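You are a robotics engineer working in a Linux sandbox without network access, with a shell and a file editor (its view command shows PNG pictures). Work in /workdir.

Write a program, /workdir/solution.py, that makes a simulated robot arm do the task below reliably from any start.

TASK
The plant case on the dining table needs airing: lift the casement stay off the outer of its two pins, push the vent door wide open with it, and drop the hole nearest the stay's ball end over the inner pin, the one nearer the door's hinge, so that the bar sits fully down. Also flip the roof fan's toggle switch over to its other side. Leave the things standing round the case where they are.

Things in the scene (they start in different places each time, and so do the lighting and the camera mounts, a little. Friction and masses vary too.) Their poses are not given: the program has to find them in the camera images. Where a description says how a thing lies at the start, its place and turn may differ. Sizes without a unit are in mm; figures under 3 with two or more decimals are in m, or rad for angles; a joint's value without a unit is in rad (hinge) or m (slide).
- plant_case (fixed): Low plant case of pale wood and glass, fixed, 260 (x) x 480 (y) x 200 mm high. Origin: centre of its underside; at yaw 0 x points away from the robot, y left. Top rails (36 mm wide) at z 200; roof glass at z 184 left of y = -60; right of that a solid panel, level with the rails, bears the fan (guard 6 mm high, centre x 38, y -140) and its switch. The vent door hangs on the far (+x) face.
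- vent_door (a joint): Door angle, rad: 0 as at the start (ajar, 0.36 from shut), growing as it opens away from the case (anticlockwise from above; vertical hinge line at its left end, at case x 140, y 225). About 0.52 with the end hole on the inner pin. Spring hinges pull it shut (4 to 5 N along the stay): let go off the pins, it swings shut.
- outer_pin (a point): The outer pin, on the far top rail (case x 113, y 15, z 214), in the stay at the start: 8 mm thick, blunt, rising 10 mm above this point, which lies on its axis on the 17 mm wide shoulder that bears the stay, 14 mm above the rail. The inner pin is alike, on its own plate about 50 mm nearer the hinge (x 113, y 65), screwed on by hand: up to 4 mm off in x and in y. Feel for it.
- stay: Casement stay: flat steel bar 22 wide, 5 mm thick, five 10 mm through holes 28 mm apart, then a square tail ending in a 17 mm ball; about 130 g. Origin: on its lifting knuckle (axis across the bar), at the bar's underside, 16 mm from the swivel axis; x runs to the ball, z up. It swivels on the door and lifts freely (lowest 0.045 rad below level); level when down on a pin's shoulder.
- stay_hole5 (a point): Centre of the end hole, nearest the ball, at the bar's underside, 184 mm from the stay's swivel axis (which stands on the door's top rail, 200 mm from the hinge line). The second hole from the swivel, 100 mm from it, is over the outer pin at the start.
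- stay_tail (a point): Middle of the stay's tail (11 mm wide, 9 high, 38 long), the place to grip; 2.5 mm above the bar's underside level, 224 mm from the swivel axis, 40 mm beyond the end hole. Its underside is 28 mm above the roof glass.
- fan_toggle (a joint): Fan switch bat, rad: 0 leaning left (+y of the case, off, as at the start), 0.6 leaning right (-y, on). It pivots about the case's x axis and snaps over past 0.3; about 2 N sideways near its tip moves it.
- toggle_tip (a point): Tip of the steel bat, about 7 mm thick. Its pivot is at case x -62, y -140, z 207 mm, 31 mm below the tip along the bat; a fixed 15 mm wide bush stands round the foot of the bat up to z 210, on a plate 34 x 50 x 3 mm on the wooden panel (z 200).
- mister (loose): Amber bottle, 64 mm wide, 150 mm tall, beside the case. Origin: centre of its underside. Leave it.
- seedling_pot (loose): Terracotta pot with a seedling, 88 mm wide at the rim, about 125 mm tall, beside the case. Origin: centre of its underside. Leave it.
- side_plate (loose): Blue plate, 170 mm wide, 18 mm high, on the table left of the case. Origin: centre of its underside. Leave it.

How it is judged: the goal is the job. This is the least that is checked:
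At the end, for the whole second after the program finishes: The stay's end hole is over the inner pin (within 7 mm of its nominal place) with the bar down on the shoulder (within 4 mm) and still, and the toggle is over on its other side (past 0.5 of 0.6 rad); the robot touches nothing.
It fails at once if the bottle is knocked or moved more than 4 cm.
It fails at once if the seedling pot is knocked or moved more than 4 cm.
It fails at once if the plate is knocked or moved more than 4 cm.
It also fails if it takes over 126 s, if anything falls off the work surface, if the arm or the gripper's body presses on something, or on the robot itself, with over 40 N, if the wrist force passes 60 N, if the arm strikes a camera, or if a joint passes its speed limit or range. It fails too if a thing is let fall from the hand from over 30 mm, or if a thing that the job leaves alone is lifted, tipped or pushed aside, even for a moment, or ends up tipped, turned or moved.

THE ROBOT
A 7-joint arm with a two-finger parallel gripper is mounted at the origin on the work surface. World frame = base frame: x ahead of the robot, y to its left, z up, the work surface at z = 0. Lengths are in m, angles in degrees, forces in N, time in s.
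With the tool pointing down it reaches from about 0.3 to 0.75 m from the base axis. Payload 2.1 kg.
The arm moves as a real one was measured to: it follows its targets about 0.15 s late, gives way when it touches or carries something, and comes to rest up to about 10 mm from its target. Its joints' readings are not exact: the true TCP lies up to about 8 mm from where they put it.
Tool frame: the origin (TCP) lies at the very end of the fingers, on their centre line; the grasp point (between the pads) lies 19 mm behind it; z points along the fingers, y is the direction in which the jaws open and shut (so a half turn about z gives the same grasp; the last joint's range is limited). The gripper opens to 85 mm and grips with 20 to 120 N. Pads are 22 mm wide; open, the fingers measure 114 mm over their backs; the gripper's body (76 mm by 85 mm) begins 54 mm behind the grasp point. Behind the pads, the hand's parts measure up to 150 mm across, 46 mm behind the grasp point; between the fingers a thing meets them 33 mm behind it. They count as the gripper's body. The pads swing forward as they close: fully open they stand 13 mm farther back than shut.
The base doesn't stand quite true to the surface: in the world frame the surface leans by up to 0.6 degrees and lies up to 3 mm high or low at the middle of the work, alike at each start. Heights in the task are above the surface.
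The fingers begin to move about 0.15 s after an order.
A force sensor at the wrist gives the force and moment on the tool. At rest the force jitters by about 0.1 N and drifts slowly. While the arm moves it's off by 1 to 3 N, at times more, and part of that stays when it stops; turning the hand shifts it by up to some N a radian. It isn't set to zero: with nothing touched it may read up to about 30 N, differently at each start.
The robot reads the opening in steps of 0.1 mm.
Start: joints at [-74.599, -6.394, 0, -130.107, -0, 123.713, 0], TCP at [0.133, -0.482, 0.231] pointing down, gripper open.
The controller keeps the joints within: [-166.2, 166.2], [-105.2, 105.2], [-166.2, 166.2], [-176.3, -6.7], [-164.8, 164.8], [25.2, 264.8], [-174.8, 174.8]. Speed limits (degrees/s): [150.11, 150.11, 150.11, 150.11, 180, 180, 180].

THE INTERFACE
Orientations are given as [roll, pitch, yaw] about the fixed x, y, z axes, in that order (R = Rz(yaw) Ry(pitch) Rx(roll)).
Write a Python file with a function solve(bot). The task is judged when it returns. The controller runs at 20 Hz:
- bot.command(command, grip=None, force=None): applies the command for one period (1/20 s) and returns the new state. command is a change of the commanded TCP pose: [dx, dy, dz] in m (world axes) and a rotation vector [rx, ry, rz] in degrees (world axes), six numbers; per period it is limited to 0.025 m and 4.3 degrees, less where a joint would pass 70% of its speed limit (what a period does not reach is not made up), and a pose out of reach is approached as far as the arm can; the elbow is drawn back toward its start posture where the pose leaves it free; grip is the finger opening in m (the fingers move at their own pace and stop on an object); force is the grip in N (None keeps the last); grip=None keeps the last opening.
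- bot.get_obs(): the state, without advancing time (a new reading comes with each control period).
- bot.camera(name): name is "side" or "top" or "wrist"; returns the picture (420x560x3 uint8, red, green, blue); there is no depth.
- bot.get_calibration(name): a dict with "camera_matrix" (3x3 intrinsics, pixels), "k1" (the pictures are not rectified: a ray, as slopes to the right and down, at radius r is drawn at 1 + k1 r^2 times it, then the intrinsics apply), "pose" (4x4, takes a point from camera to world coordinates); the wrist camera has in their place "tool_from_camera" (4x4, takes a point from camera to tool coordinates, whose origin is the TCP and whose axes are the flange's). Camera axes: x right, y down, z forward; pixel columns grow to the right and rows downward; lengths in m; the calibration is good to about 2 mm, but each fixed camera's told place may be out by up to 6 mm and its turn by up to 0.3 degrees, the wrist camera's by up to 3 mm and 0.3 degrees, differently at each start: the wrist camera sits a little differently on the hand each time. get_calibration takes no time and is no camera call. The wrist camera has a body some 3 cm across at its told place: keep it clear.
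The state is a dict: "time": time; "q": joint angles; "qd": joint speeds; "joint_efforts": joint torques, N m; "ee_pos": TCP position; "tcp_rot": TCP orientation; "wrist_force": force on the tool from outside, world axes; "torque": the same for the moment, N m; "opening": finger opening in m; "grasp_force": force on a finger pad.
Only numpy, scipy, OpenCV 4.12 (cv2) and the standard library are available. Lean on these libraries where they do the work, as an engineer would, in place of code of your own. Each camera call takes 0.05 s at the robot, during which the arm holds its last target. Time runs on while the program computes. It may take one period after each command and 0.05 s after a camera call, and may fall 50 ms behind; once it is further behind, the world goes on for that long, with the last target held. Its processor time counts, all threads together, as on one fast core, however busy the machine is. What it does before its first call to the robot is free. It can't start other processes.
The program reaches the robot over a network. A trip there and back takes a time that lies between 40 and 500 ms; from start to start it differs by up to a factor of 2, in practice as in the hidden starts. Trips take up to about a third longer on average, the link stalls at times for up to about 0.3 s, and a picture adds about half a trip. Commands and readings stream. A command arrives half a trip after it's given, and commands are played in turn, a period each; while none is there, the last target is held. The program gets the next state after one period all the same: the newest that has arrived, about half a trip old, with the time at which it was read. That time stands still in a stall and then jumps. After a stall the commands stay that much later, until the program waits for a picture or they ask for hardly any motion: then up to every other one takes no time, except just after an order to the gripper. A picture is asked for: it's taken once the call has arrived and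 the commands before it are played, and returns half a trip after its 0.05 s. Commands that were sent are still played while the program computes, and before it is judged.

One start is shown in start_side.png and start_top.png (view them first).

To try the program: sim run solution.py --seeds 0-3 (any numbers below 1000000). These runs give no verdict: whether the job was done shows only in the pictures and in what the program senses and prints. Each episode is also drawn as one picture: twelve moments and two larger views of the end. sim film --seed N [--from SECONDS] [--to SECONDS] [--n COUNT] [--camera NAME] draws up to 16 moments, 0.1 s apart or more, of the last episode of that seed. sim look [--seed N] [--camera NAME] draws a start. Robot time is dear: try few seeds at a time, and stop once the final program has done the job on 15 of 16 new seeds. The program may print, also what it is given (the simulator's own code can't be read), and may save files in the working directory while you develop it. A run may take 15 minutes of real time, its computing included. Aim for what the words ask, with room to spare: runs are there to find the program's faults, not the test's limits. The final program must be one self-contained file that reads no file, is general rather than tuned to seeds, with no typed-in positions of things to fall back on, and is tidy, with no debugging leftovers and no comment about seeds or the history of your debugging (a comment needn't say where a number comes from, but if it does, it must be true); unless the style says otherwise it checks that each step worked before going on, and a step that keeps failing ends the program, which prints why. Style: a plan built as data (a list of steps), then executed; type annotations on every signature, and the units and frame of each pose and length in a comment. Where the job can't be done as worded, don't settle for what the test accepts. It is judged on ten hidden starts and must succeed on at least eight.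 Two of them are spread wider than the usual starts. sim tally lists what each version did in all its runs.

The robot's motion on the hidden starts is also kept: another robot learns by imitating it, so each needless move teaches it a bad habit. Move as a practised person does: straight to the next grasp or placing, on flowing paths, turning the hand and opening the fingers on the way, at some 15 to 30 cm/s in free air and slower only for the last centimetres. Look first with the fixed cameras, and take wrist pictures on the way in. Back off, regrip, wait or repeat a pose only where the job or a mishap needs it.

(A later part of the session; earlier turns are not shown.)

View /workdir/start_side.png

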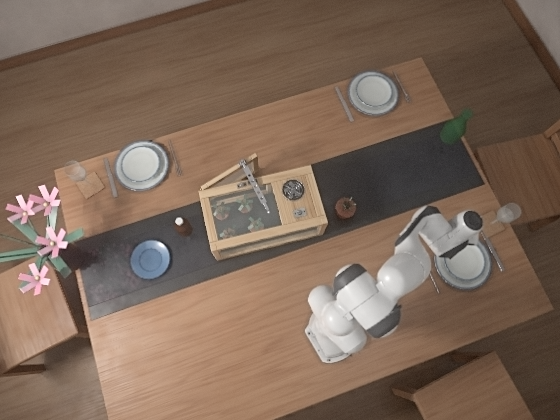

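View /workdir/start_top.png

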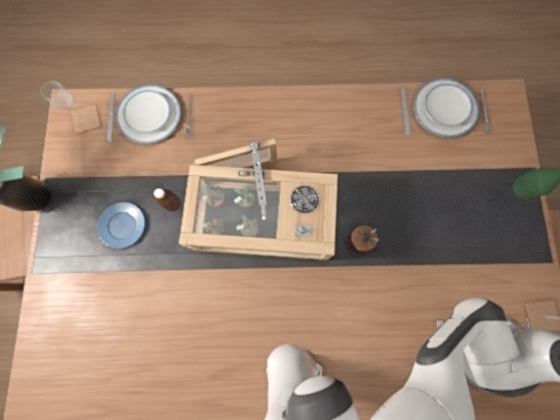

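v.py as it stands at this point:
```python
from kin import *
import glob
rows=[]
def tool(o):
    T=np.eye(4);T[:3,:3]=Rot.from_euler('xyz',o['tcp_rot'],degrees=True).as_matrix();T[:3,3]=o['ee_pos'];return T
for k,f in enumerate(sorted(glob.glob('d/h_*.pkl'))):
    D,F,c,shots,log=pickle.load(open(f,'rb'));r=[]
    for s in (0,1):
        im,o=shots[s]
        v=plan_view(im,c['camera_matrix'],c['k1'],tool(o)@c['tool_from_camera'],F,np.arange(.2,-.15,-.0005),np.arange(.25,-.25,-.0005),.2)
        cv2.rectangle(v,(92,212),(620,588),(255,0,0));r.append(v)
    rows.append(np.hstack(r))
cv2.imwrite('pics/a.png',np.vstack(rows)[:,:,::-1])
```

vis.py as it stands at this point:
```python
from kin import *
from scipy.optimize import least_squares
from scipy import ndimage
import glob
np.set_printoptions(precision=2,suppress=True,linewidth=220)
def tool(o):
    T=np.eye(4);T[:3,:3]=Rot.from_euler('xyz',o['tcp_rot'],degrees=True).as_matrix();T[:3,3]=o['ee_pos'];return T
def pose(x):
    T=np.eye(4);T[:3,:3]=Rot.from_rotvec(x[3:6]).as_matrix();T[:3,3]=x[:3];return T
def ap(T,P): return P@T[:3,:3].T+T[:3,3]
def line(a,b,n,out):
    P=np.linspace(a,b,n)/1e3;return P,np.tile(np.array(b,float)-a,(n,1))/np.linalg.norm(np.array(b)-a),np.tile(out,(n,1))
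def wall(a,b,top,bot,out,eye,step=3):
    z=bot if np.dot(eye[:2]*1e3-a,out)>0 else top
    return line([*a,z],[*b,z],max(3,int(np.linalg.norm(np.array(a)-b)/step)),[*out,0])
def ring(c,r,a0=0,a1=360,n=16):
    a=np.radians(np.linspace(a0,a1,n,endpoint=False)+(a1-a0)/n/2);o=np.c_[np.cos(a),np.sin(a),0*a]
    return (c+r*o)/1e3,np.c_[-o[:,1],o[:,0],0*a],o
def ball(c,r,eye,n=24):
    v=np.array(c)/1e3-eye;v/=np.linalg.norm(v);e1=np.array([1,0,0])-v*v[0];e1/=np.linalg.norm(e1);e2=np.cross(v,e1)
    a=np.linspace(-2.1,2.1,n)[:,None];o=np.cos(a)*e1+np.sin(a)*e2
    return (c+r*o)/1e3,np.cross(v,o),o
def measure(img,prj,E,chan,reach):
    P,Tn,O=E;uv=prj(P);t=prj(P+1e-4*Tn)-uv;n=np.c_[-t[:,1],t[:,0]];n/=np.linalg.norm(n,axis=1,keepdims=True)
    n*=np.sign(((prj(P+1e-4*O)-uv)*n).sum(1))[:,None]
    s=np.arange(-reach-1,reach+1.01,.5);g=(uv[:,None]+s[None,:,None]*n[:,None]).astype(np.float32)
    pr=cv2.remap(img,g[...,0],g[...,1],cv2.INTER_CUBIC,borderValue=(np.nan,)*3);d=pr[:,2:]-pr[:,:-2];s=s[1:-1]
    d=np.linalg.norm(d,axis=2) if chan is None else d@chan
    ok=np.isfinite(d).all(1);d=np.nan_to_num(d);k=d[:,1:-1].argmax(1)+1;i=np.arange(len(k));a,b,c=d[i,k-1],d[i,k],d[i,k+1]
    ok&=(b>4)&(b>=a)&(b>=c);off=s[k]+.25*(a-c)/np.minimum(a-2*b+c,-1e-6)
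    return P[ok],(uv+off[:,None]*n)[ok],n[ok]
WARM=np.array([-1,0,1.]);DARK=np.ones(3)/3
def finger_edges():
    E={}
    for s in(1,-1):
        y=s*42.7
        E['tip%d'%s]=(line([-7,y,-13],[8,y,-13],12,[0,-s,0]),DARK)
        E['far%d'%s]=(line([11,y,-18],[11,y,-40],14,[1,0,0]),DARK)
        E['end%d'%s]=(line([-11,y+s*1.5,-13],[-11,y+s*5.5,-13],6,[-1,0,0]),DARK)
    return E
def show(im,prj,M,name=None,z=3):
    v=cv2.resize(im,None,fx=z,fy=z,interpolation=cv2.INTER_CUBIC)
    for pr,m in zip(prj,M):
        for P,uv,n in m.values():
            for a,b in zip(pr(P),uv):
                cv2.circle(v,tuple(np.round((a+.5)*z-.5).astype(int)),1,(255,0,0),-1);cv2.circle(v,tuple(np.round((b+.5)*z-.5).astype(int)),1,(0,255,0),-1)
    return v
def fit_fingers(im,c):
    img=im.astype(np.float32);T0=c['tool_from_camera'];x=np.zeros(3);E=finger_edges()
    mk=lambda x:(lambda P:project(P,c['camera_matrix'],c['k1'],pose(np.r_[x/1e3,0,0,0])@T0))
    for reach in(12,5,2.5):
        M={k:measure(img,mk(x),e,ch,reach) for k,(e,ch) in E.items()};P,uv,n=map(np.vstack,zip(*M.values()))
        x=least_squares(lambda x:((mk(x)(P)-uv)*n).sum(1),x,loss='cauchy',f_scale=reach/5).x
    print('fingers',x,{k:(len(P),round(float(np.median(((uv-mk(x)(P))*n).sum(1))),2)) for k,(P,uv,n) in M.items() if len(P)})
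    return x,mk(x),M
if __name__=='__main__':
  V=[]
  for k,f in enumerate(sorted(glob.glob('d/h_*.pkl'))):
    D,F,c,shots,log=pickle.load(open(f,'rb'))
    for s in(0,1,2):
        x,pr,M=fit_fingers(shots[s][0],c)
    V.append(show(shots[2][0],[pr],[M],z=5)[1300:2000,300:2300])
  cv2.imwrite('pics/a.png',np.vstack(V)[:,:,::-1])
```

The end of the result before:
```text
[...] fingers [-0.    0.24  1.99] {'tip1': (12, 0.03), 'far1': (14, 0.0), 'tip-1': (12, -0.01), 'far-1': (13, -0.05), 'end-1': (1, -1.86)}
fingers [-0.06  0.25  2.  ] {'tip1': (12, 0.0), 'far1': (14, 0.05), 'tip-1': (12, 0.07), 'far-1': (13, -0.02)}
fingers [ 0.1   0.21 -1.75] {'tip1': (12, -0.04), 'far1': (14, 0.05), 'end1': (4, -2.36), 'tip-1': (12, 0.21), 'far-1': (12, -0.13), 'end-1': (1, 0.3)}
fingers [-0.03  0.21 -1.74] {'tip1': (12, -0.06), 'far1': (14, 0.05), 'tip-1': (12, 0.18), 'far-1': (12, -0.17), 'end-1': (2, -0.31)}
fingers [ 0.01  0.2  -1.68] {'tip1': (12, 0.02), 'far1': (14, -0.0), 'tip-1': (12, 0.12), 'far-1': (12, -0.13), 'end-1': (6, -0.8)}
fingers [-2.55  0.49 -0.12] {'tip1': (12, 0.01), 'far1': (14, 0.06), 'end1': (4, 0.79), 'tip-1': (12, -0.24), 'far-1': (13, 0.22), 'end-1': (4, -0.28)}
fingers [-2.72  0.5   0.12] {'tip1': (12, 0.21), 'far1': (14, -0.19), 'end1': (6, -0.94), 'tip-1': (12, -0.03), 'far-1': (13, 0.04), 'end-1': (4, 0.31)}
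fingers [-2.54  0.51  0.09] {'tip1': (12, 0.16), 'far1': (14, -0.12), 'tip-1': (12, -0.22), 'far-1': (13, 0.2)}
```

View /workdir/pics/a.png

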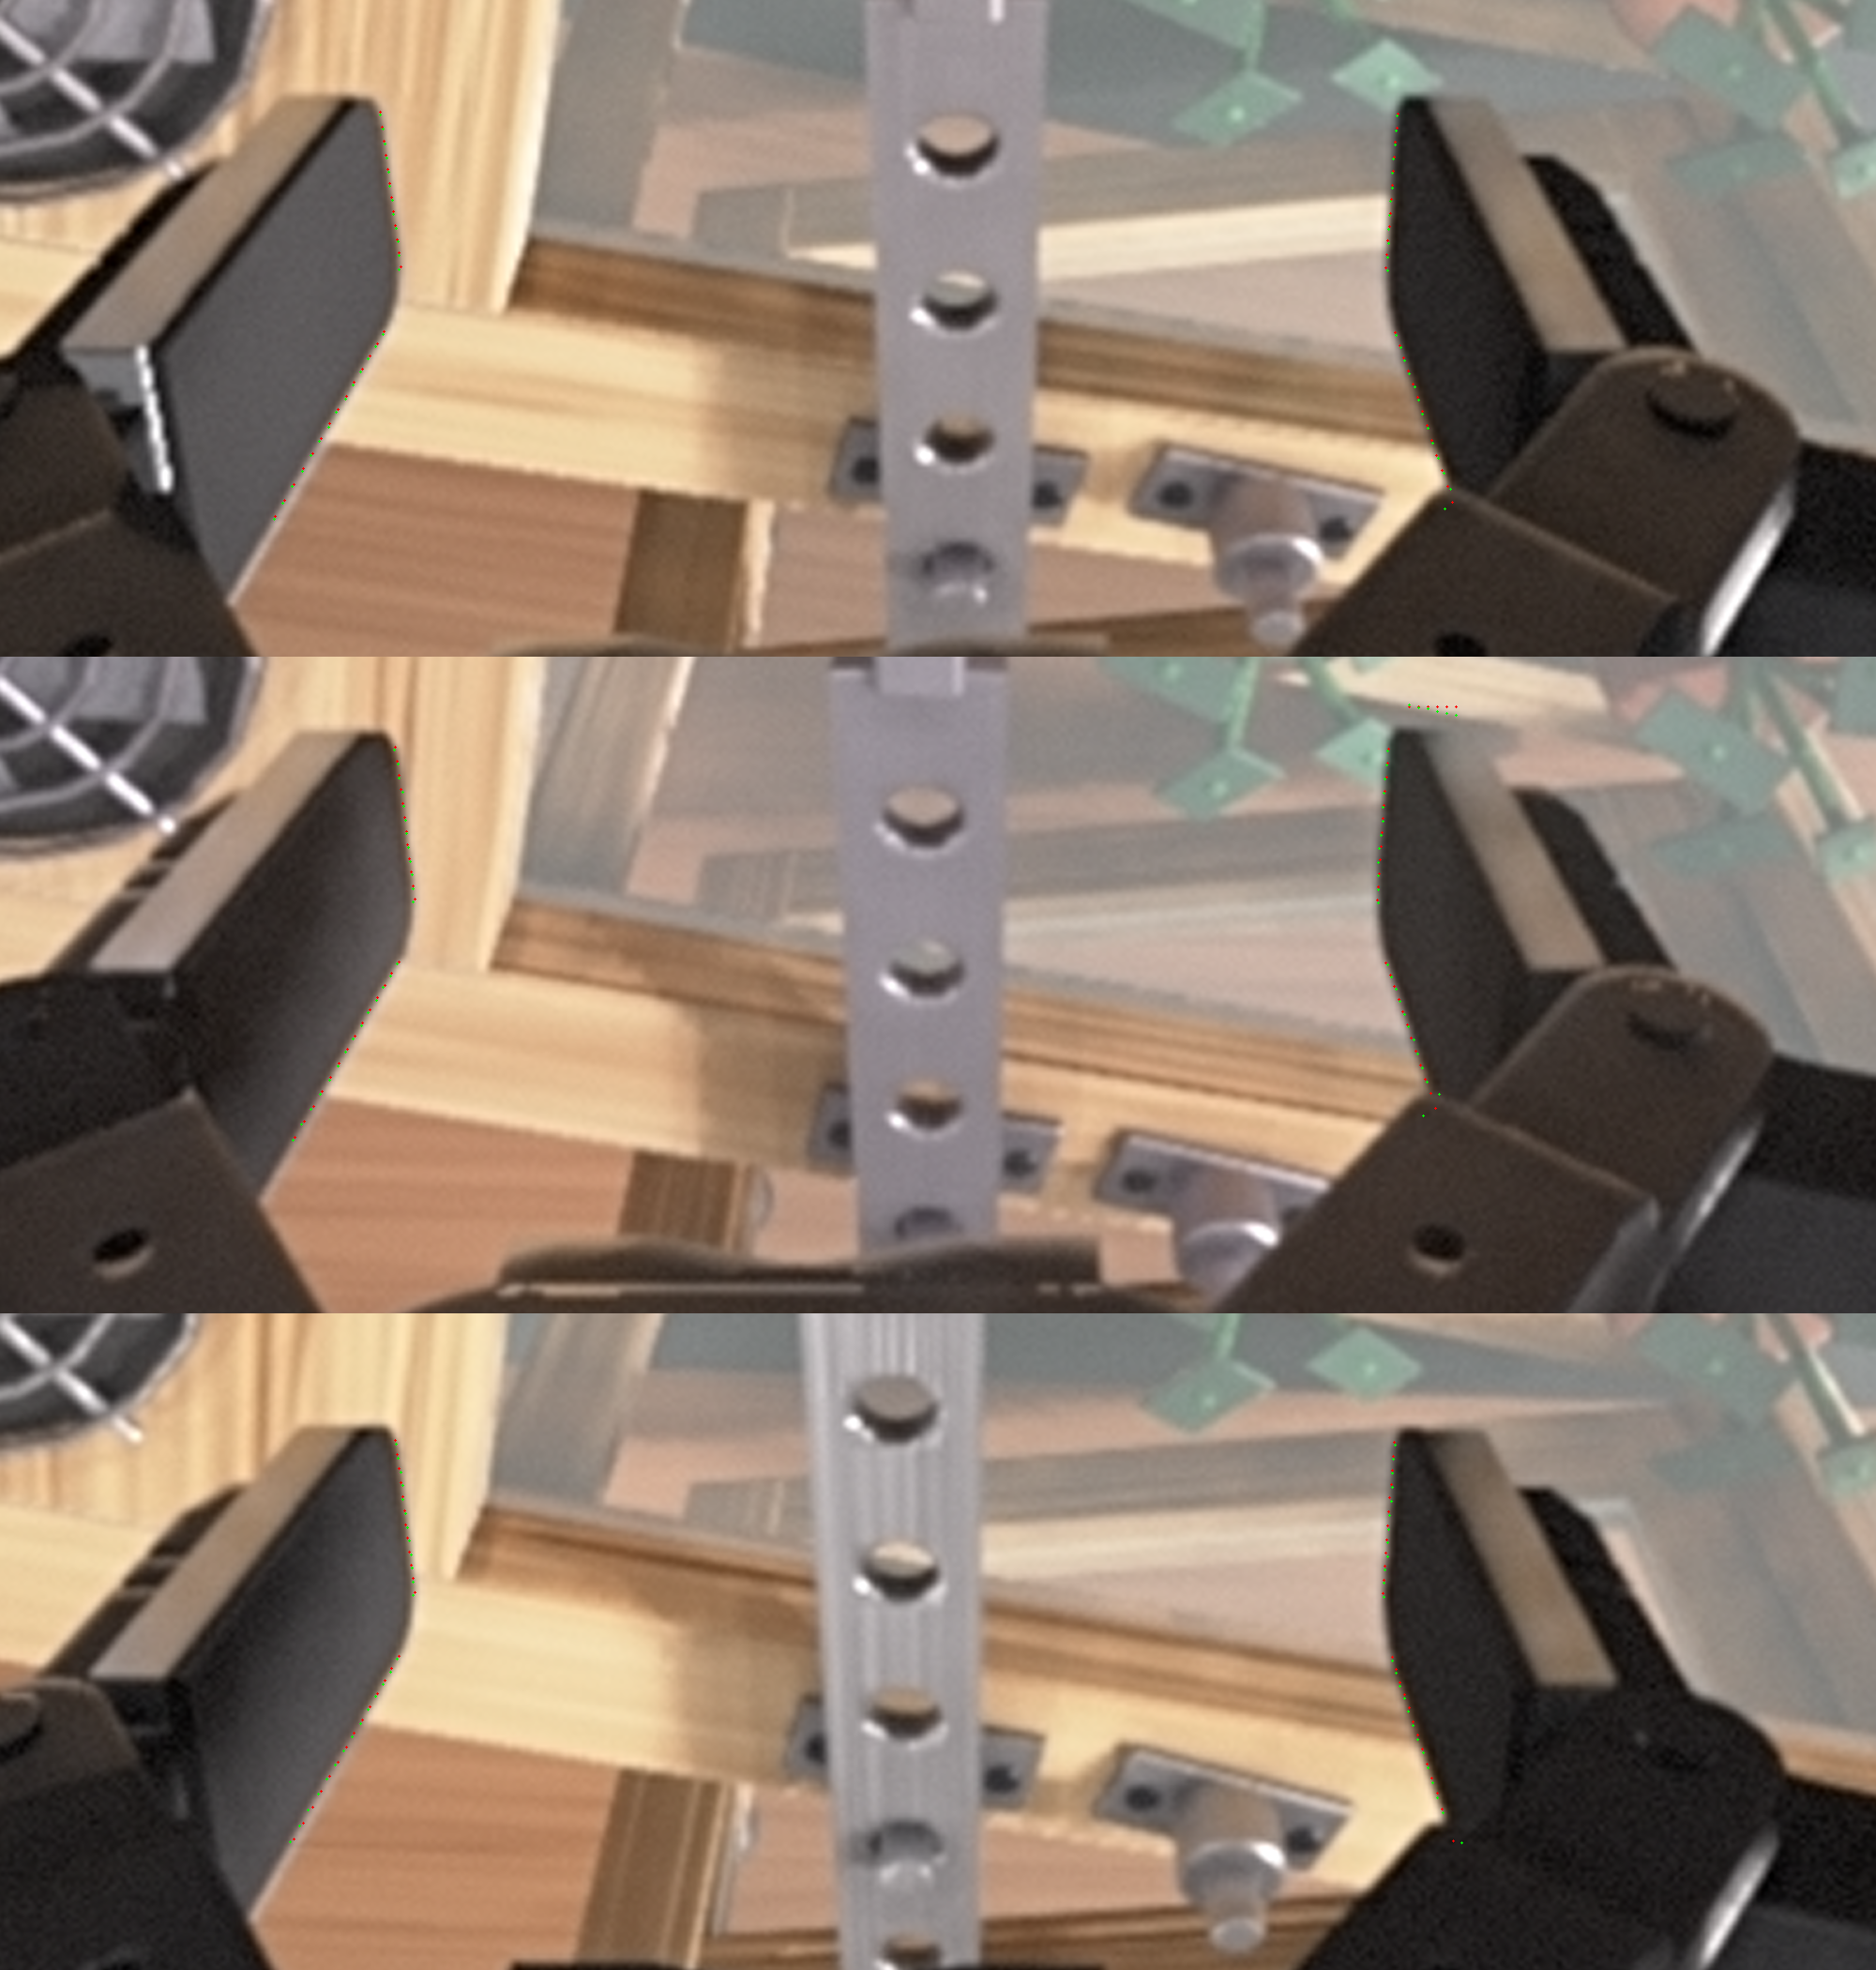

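```bash
cd /workdir; sed -i "/E\['end%d/d; s/\[11,y,-40\]/[11,y,-36]/; s/^    print('fingers'/    0 and print('fingers'/" vis.py; cat > vis2.py <<'E'
from vis import *
def stay_frame(da,dy):
    th=.36+da;S=np.array([.14+.2*np.sin(th),.225-.2*np.cos(th)]);S0=np.array([.14+.2*np.sin(.36),.225-.2*np.cos(.36)]);d=np.array([.113,.015])-S0
    return frame(*S,.214,np.arctan2(d[1],d[0])+dy)
def cat(*E):return tuple(np.vstack(a) for a in zip(*E))
def case_edges(eye):
    return {'near':(wall([-94,-55],[-94,190],200,184,[1,0],eye,5),WARM),
     'panel':(wall([-88,-60],[88,-60],200,184,[0,1],eye,5),WARM),
     'far':(cat(wall([94,-50],[94,-8],200,184,[-1,0],eye),wall([94,28],[94,190],200,184,[-1,0],eye,5)),WARM),
     'left':(wall([-88,204],[88,204],200,184,[0,-1],eye,5),WARM),
     'fan':(ring([38,-140,203],45,n=40),DARK),
     'sw1':(wall([-45,-160],[-45,-120],203,200,[1,0],eye),-WARM),'sw2':(wall([-79,-160],[-79,-120],203,200,[-1,0],eye),-WARM),
     'sw3':(wall([-75,-115],[-49,-115],203,200,[0,1],eye),-WARM),'sw4':(wall([-75,-165],[-49,-165],203,200,[0,-1],eye),-WARM)}
def stay_edges(eye):
    E={}
    for s in(1,-1):
        E['bar%d'%s]=(wall([70,s*11],[200,s*11],5,0,[0,s],eye,2),None)
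        E['tail%d'%s]=(wall([209,s*5.5],[238,s*5.5],7,-2,[0,s],eye,2),None)
    E['end']=(cat(wall([205,7],[205,10],5,0,[1,0],eye),wall([205,-7],[205,-10],5,0,[1,0],eye)),None)
    E['holes']=(cat(*[ring([x,0,5],5,-80,80,8) for x in(128,156,184)]),None)
    E['ball']=(ball([250,0,2.5],8.5,eye)[:1]+ball([250,0,2.5],8.5,eye)[1:],None)
    return E
def hand_mask(shape,c,Tc):
    m=np.ones(shape[:2],np.uint8);pr=lambda P:project(np.array(P)/1e3,c['camera_matrix'],c['k1'],Tc)
    for s in(1,-1):
        cv2.fillConvexPoly(m,cv2.convexHull(pr([[-13,s*40,-12],[13,s*40,-12],[-13,s*56,-12],[-18,s*85,-50],[-18,s*85,-100],[13,s*20,-100],[13,s*38,-45],[-18,s*32,-70]]).astype(np.int32)),0)
    m[385:]=0
    return m
def fit_case(im,c,Tt,F,dbg=True):
    K,k1=c['camera_matrix'],c['k1']
    xf,prf,Mf=fit_fingers(im,c);Tc=pose(np.r_[xf/1e3,0,0,0])@c['tool_from_camera'];T=Tt@Tc
    m=hand_mask(im.shape,c,Tc);img=im.astype(np.float32);img[m==0]=np.nan
    res=.002;xs=np.arange(-.34,.3401,res)
    W=plan_view(img,K,k1,T,F,xs,xs,.2);W=woodness(W);valid=plan_view(m,K,k1,T,F,xs,xs,.2)>0;valid&=np.isfinite(W)
    W=np.where(valid,W-W[valid].mean(),0).astype(np.float32);best=[]
    for yaw in np.radians([-3,-1.5,0,1.5,3]):
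        t=tmpl(yaw,res);r=cv2.matchTemplate(W,t,cv2.TM_CCORR);i,j=np.unravel_index(r.argmax(),r.shape);n=len(t)//2;best.append((r[i,j],xs[i+n],xs[j+n],yaw))
    b=max(best);F=F@frame(b[1],b[2],0,b[3])
    piv=frame(0,0,.2,0);SIG=np.array([.01,.01,.005,.01,.01,.03,.005,.01]);x=np.zeros(8)
    def frames(x):
        x=x*SIG;C=F@piv@pose(x)@np.linalg.inv(piv);return C,C@stay_frame(*x[6:])
    prj=lambda B:(lambda P:project(ap(B,P),K,k1,T))
    for reach in(10,5,3,2):
        Bs=frames(x);M=[{k:measure(img,prj(B),e,ch,reach) for k,(e,ch) in fn(ap(np.linalg.inv(B),T[:3,3])).items()} for B,fn in zip(Bs,(case_edges,stay_edges))]
        A=[list(map(np.vstack,zip(*m_.values()))) for m_ in M]
        def r(x):
            e=np.concatenate([((prj(B)(P)-uv)*n).sum(1) for B,(P,uv,n) in zip(frames(x),A)]);s=reach/4
            return np.r_[np.sign(e)*np.sqrt(np.log1p((e/s)**2))*.6,x]
        x=least_squares(r,x,xtol=1e-3).x
    Bs=frames(x)
    if dbg:print(' '.join('%s:%d,%.1f'%(k,len(P),np.median(((uv-prj(B)(P))*n).sum(1))) for B,m_ in zip(Bs,M) for k,(P,uv,n) in m_.items() if len(P)))
    return Bs,x*SIG,T,show(im*m[...,None]//2+im//2,[prj(B) for B in Bs],M)
if __name__=='__main__':
  V=[]
  for k,f in enumerate(sorted(glob.glob('d/h_*.pkl'))):
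    D,F,c,shots,log=pickle.load(open(f,'rb'))
    for s in(0,1,2):
        Bs,x,T,v=fit_case(shots[s][0],c,tool(shots[s][1]),F)
        print('  ',k,s,ap(Bs[1],np.array([.224,0,0]))*1e3,ap(Bs[0],np.array([.113,.065,.214]))*1e3,np.degrees(Rot.from_matrix(Bs[0][:3,:3]).as_euler('xyz')),x[6:]*1e3)
        if k==1 and s<2:V.append(v)
  cv2.imwrite('pics/a.png',np.vstack(V)[:,:,::-1])
E
time python3 vis2.py
```

View /workdir/pics/a.png

```text
near:47,0.1 panel:34,0.1 far:20,0.2 left:24,-0.0 fan:40,0.0 sw1:13,-0.4 sw2:13,0.0 sw3:8,-0.7 sw4:8,-0.1 bar1:65,-0.1 tail1:14,-1.5 bar-1:65,-0.1 tail-1:14,-0.3 end:6,1.3 holes:24,0.1 ball:23,-1.2
   0 0 [ 488.68 -169.53  219.71] [609.37 -87.95 218.38] [-1.38 -0.27  1.35] [-10.03  -1.01]
near:48,-0.0 panel:34,0.8 far:27,0.1 left:22,0.1 fan:26,-0.9 sw1:13,-0.2 sw3:8,-0.8 bar1:65,0.1 tail1:14,-1.1 bar-1:65,-0.1 tail-1:14,-0.0 end:1,-2.1 holes:24,0.2 ball:17,-0.4
   0 1 [ 488.25 -167.8   220.82] [609.03 -86.21 219.8 ] [-1.34 -0.38  1.46] [-10.92  -2.29]
near:36,-0.1 panel:26,0.5 far:23,-0.1 left:6,0.0 fan:13,-1.7 sw1:9,-1.1 sw2:9,-0.8 sw3:8,-0.2 bar1:49,-0.1 tail1:14,-1.3 bar-1:49,-0.2 tail-1:14,-0.2 end:6,0.3 holes:21,0.3 ball:24,-0.3
   0 2 [ 489.02 -166.93  220.92] [608.67 -85.5  220.91] [-0.94 -0.6   1.55] [-5.57 -2.17]
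near:49,-0.1 panel:35,0.3 far:21,-0.3 left:26,0.0 fan:35,-0.3 sw1:13,-0.4 sw2:13,-0.2 sw3:8,-0.3 sw4:8,-0.5 bar1:65,-0.1 tail1:14,-1.4 bar-1:65,-0.1 tail-1:14,-0.1 end:6,1.9 holes:23,1.0 ball:24,-0.8
   1 0 [573.11 -14.91 220.42] [709.43  34.51 220.92] [ -0.97  -0.86 -12.86] [-6.46 -0.76]
near:45,-1.3 panel:33,0.5 far:27,-0.4 left:21,0.1 fan:27,-0.8 sw1:13,-0.0 sw2:7,-0.2 sw3:8,-0.4 sw4:7,-0.6 bar1:62,0.1 tail1:14,-1.5 bar-1:65,0.0 tail-1:14,-0.1 end:6,0.9 holes:22,0.1 ball:19,-0.6
   1 1 [571.   -13.82 220.45] [708.21  35.71 221.72] [ -0.72  -1.06 -12.7 ] [-11.63  -2.58]
near:35,-0.0 panel:33,0.2 far:24,-0.1 left:6,-0.0 fan:13,-1.6 sw1:10,-0.8 sw2:8,-2.0 sw3:8,-0.5 bar1:50,-0.1 tail1:14,-1.4 bar-1:50,-0.3 tail-1:14,-0.4 end:6,1.0 holes:17,0.4 ball:24,-0.2
   1 2 [572.39 -11.49 222.89] [708.16  38.53 223.73] [ -0.73  -0.87 -12.79] [-4.02  1.42]
near:49,0.1 panel:35,0.2 far:22,0.6 left:28,-0.1 fan:40,-0.1 sw1:13,-0.4 sw2:13,0.1 sw3:8,-0.3 sw4:8,-0.2 bar1:64,-0.0 tail1:14,-1.3 bar-1:65,-0.1 tail-1:14,0.0 end:6,1.5 holes:24,0.2 ball:24,-0.9
   2 0 [489.05 -50.14 219.52] [625.69  -0.32 218.97] [ -0.79  -0.25 -12.65] [-8.97 -1.6 ]
near:49,-0.2 panel:35,0.2 far:27,-0.1 left:23,0.0 fan:18,-1.3 sw1:13,0.1 sw3:8,-1.3 bar1:63,0.1 tail1:14,-1.7 bar-1:65,-0.1 tail-1:14,-0.0 end:4,1.6 holes:24,0.4 ball:22,-0.7
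   2 1 [489.32 -48.37 219.22] [625.8    1.04 218.74] [ -0.36  -0.01 -12.75] [-7.77 -2.22]
near:36,-0.1 panel:35,0.6 far:24,0.1 left:8,-0.1 fan:17,-1.1 sw1:7,-1.8 sw2:7,-0.7 sw3:8,-0.4 bar1:55,-0.1 tail1:13,-1.8 bar-1:58,-0.5 tail-1:14,-0.0 end:6,1.5 holes:18,-0.4 ball:24,-0.2
   2 2 [489.74 -46.92 222.24] [625.77   3.94 222.11] [ -0.67  -0.38 -12.63] [-6.03  3.19]

real	0m3.862s
user	0m8.389s
sys	0m0.439s
```

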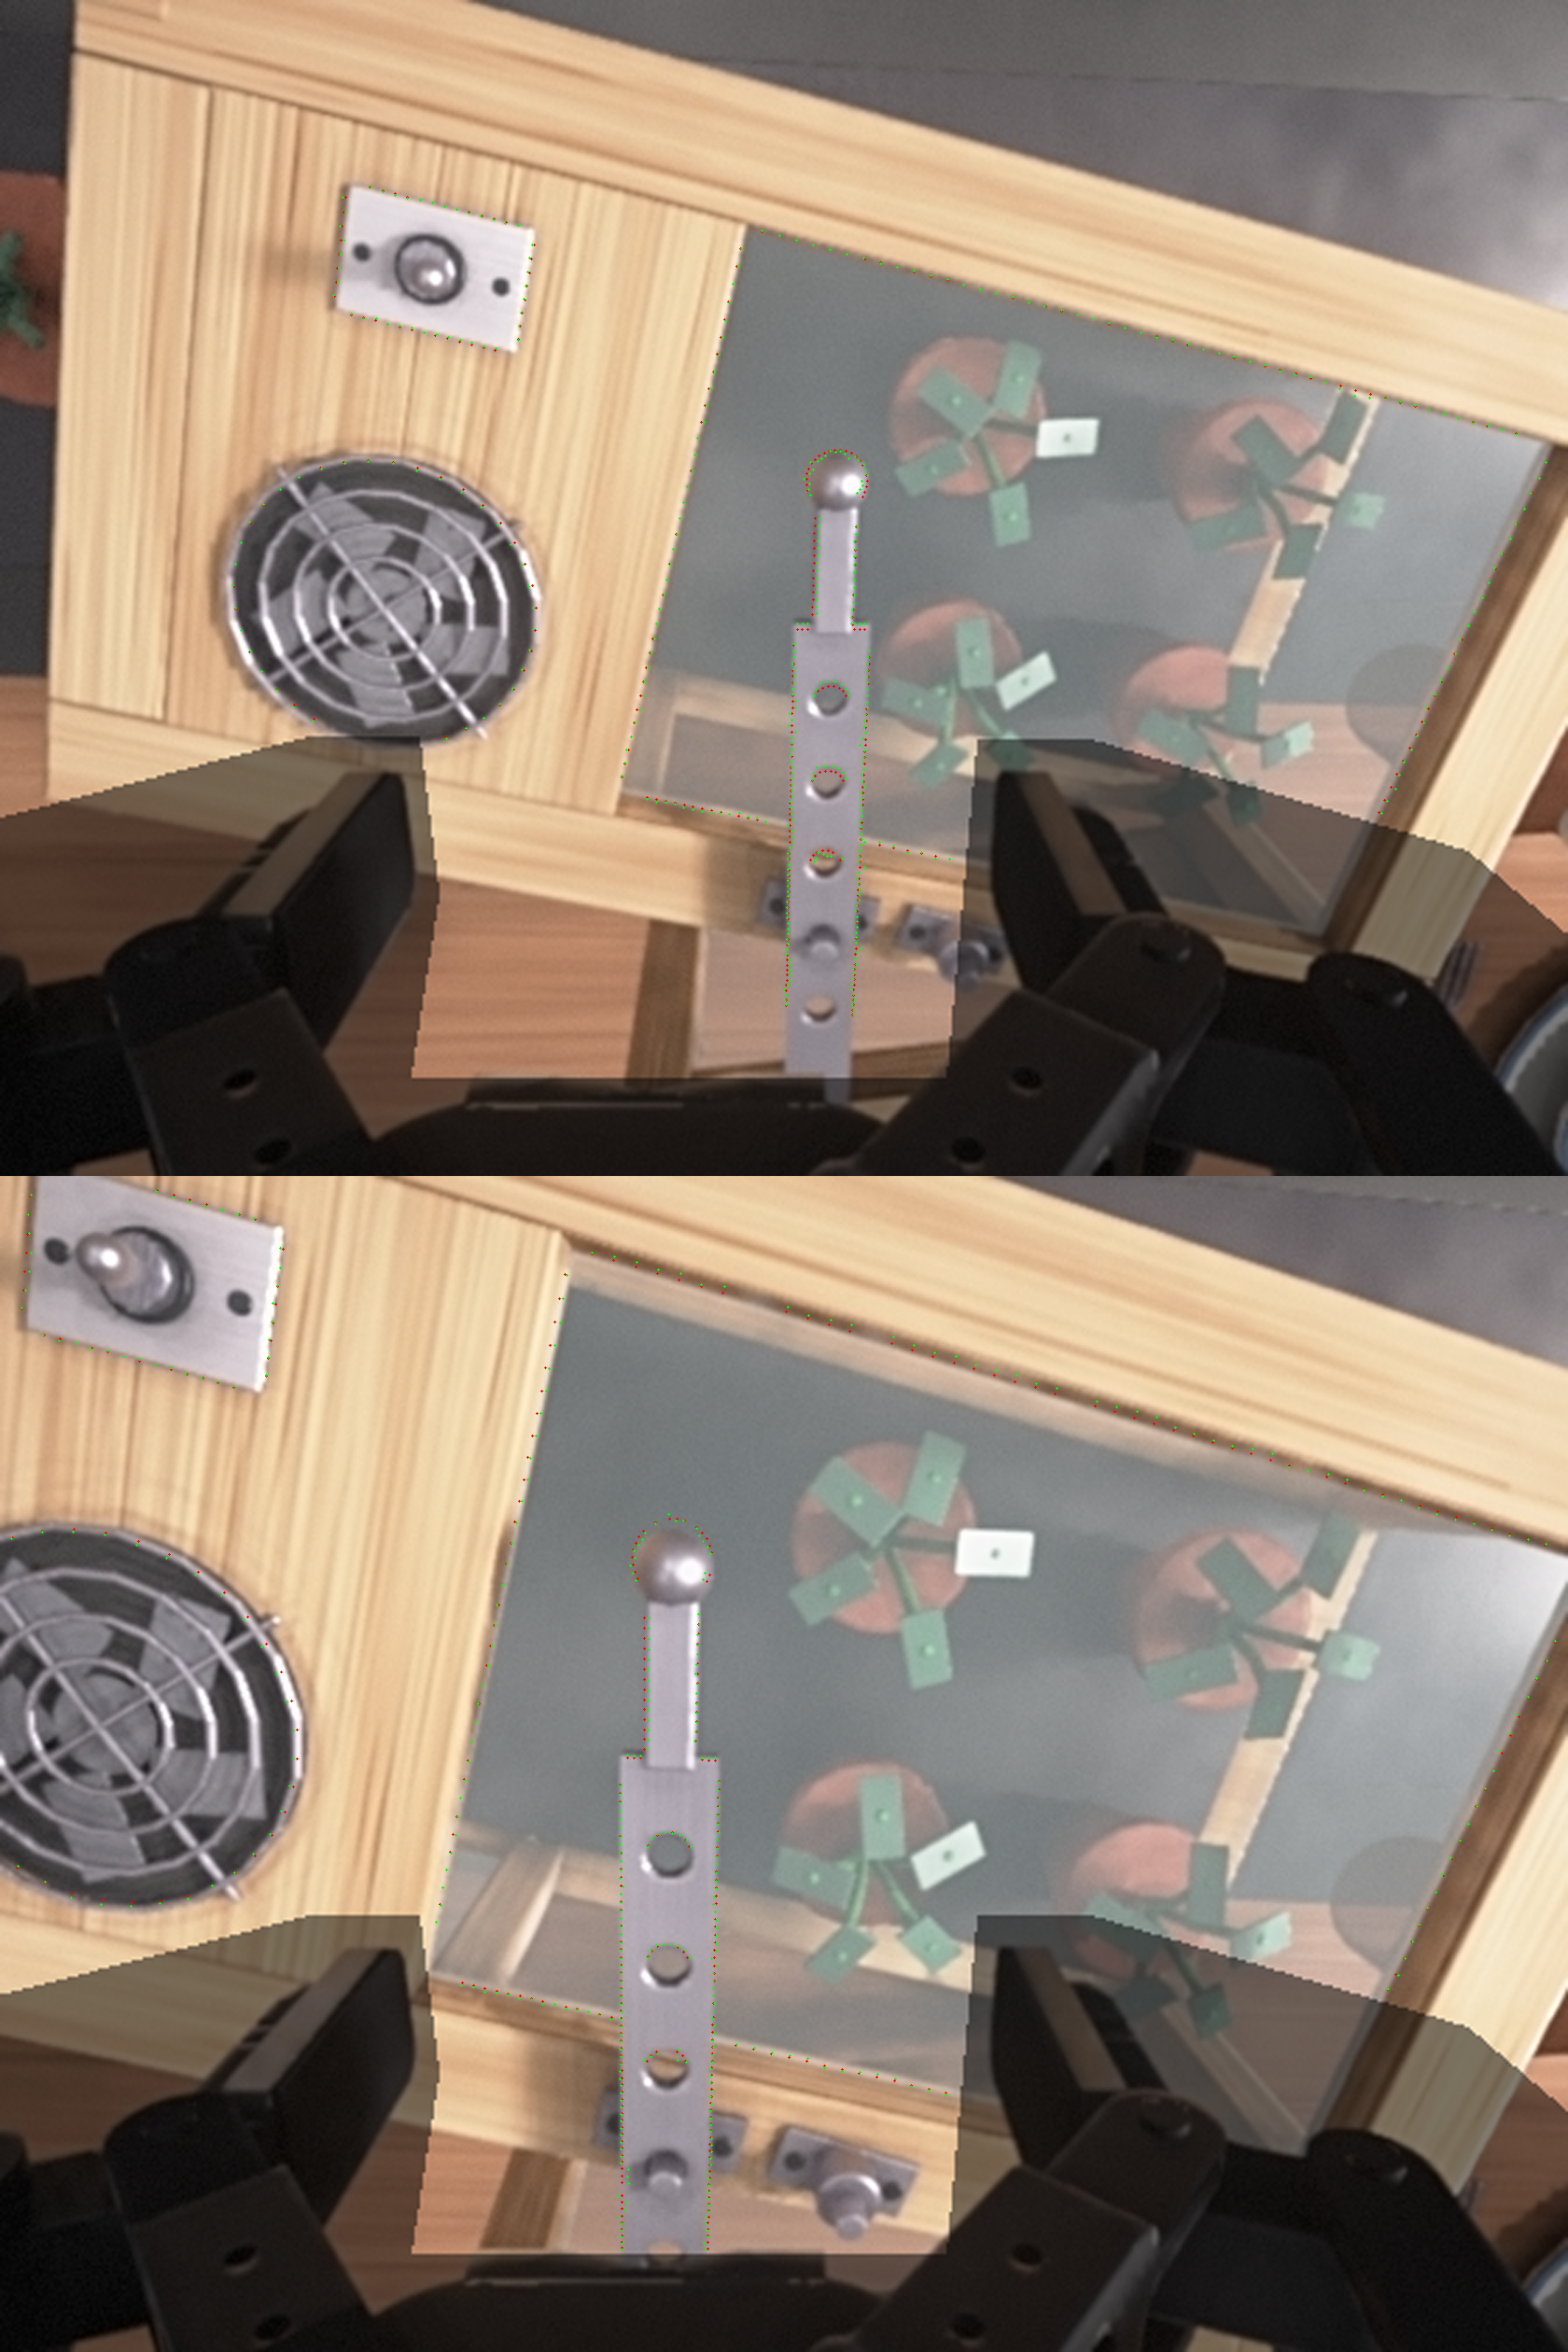

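```bash
cd /workdir; sed -i "s/wall(\[205,7\],\[205,10\]/wall([206.5,7],[206.5,10]/; s/wall(\[205,-7\],\[205,-10\]/wall([206.5,-7],[206.5,-10]/; /E\['tail%d/d; s/250,0,2.5/249.5,0,2.5/g" vis2.py; cat > v.py <<'E'
from vis2 import *
rows=[]
for k,f in enumerate(sorted(glob.glob('d/h_*.pkl'))):
    D,F,c,shots,log=pickle.load(open(f,'rb'));r=[]
    im=shots[1][0];Bs,x,T,v=fit_case(im,c,tool(shots[1][1]),F)
    for z in(.2025,.224):
        v=plan_view(im,c['camera_matrix'],c['k1'],T,Bs[0],np.arange(.138,.088,-.0001),np.arange(.095,-.01,-.0001),z)
        for y in range(0,1050,50):cv2.line(v,(y,245),(y,255),(255,0,0))
        for y in(300,800):
            cv2.line(v,(y,0),(y,500),(255,0,0))
        r.append(v)
    g=plan_view(im,c['camera_matrix'],c['k1'],T,Bs[0],np.arange(.128,.098,-.0002),np.arange(.092,.02,-.0002),.2025).astype(np.float32).mean(2)
    d=-ndimage.gaussian_laplace(-g,9)*81;pk=np.argwhere((d==ndimage.maximum_filter(d,25))&(d>12));print([(round(128-.2*i,1),round(92-.2*j,1),int(d[i,j]),int(g[i,j])) for i,j in pk.tolist()])
    rows.append(np.hstack(r))
cv2.imwrite('pics/a.png',np.vstack(rows)[:,:,::-1])
E
python3 v.py
```

View /workdir/pics/a.png

```text
near:48,0.0 panel:34,0.6 far:27,-0.1 left:22,0.1 fan:26,-0.9 sw1:13,-0.3 sw3:8,-1.0 bar1:65,0.1 bar-1:65,-0.1 end:6,-0.1 holes:24,0.5 ball:24,-1.2
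[(128.0, 92.0, 17, 159), (128.0, 74.6, 21, 144), (122.6, 20.2, 38, 93), (121.4, 62.8, 26, 94), (120.4, 32.0, 19, 119), (119.2, 73.4, 15, 128), (118.8, 80.8, 19, 136), (115.8, 56.2, 24, 80), (114.8, 71.2, 19, 123), (114.8, 44.6, 19, 101), (114.2, 29.4, 53, 46), (112.2, 79.2, 71, 55), (109.0, 50.2, 35, 52), (104.2, 26.4, 29, 89), (103.0, 44.6, 14, 98), (102.4, 81.8, 17, 133), (102.0, 71.2, 13, 124), (102.0, 60.4, 18, 83)]
near:43,-1.3 panel:33,0.5 far:27,-0.3 left:21,0.1 fan:27,-0.7 sw1:13,-0.0 sw2:7,-0.2 sw3:8,-0.4 sw4:7,-0.8 bar1:60,0.1 bar-1:64,0.1 end:6,0.2 holes:24,1.4 ball:20,-0.5
[(128.0, 88.0, 14, 158), (128.0, 62.4, 17, 92), (124.2, 74.6, 20, 117), (123.4, 45.8, 13, 110), (123.0, 20.2, 31, 96), (122.6, 80.8, 18, 129), (120.0, 56.4, 17, 89), (118.6, 69.8, 21, 122), (116.6, 78.2, 53, 67), (114.4, 29.2, 44, 67), (113.6, 49.6, 30, 65), (109.2, 56.4, 16, 82), (105.8, 44.0, 29, 97), (104.2, 26.0, 21, 101), (104.0, 31.8, 18, 113)]
near:48,-0.1 panel:35,0.2 far:27,-0.1 left:23,-0.0 fan:16,-0.8 sw1:13,0.1 sw3:8,-1.3 bar1:63,0.0 bar-1:65,-0.1 end:6,0.5 holes:24,0.3 ball:21,-0.4
[(125.6, 65.2, 22, 93), (125.4, 79.0, 16, 127), (124.6, 84.4, 21, 125), (124.6, 20.2, 34, 105), (122.4, 29.8, 16, 114), (121.4, 59.2, 25, 82), (119.8, 74.0, 23, 128), (118.4, 82.2, 67, 52), (116.0, 29.2, 51, 55), (114.2, 53.2, 41, 53), (110.6, 86.4, 22, 143), (110.4, 60.0, 22, 75), (109.2, 47.0, 34, 97), (108.2, 74.8, 14, 141), (106.6, 64.0, 19, 117), (106.0, 32.8, 24, 114), (106.0, 26.8, 31, 103)]
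```

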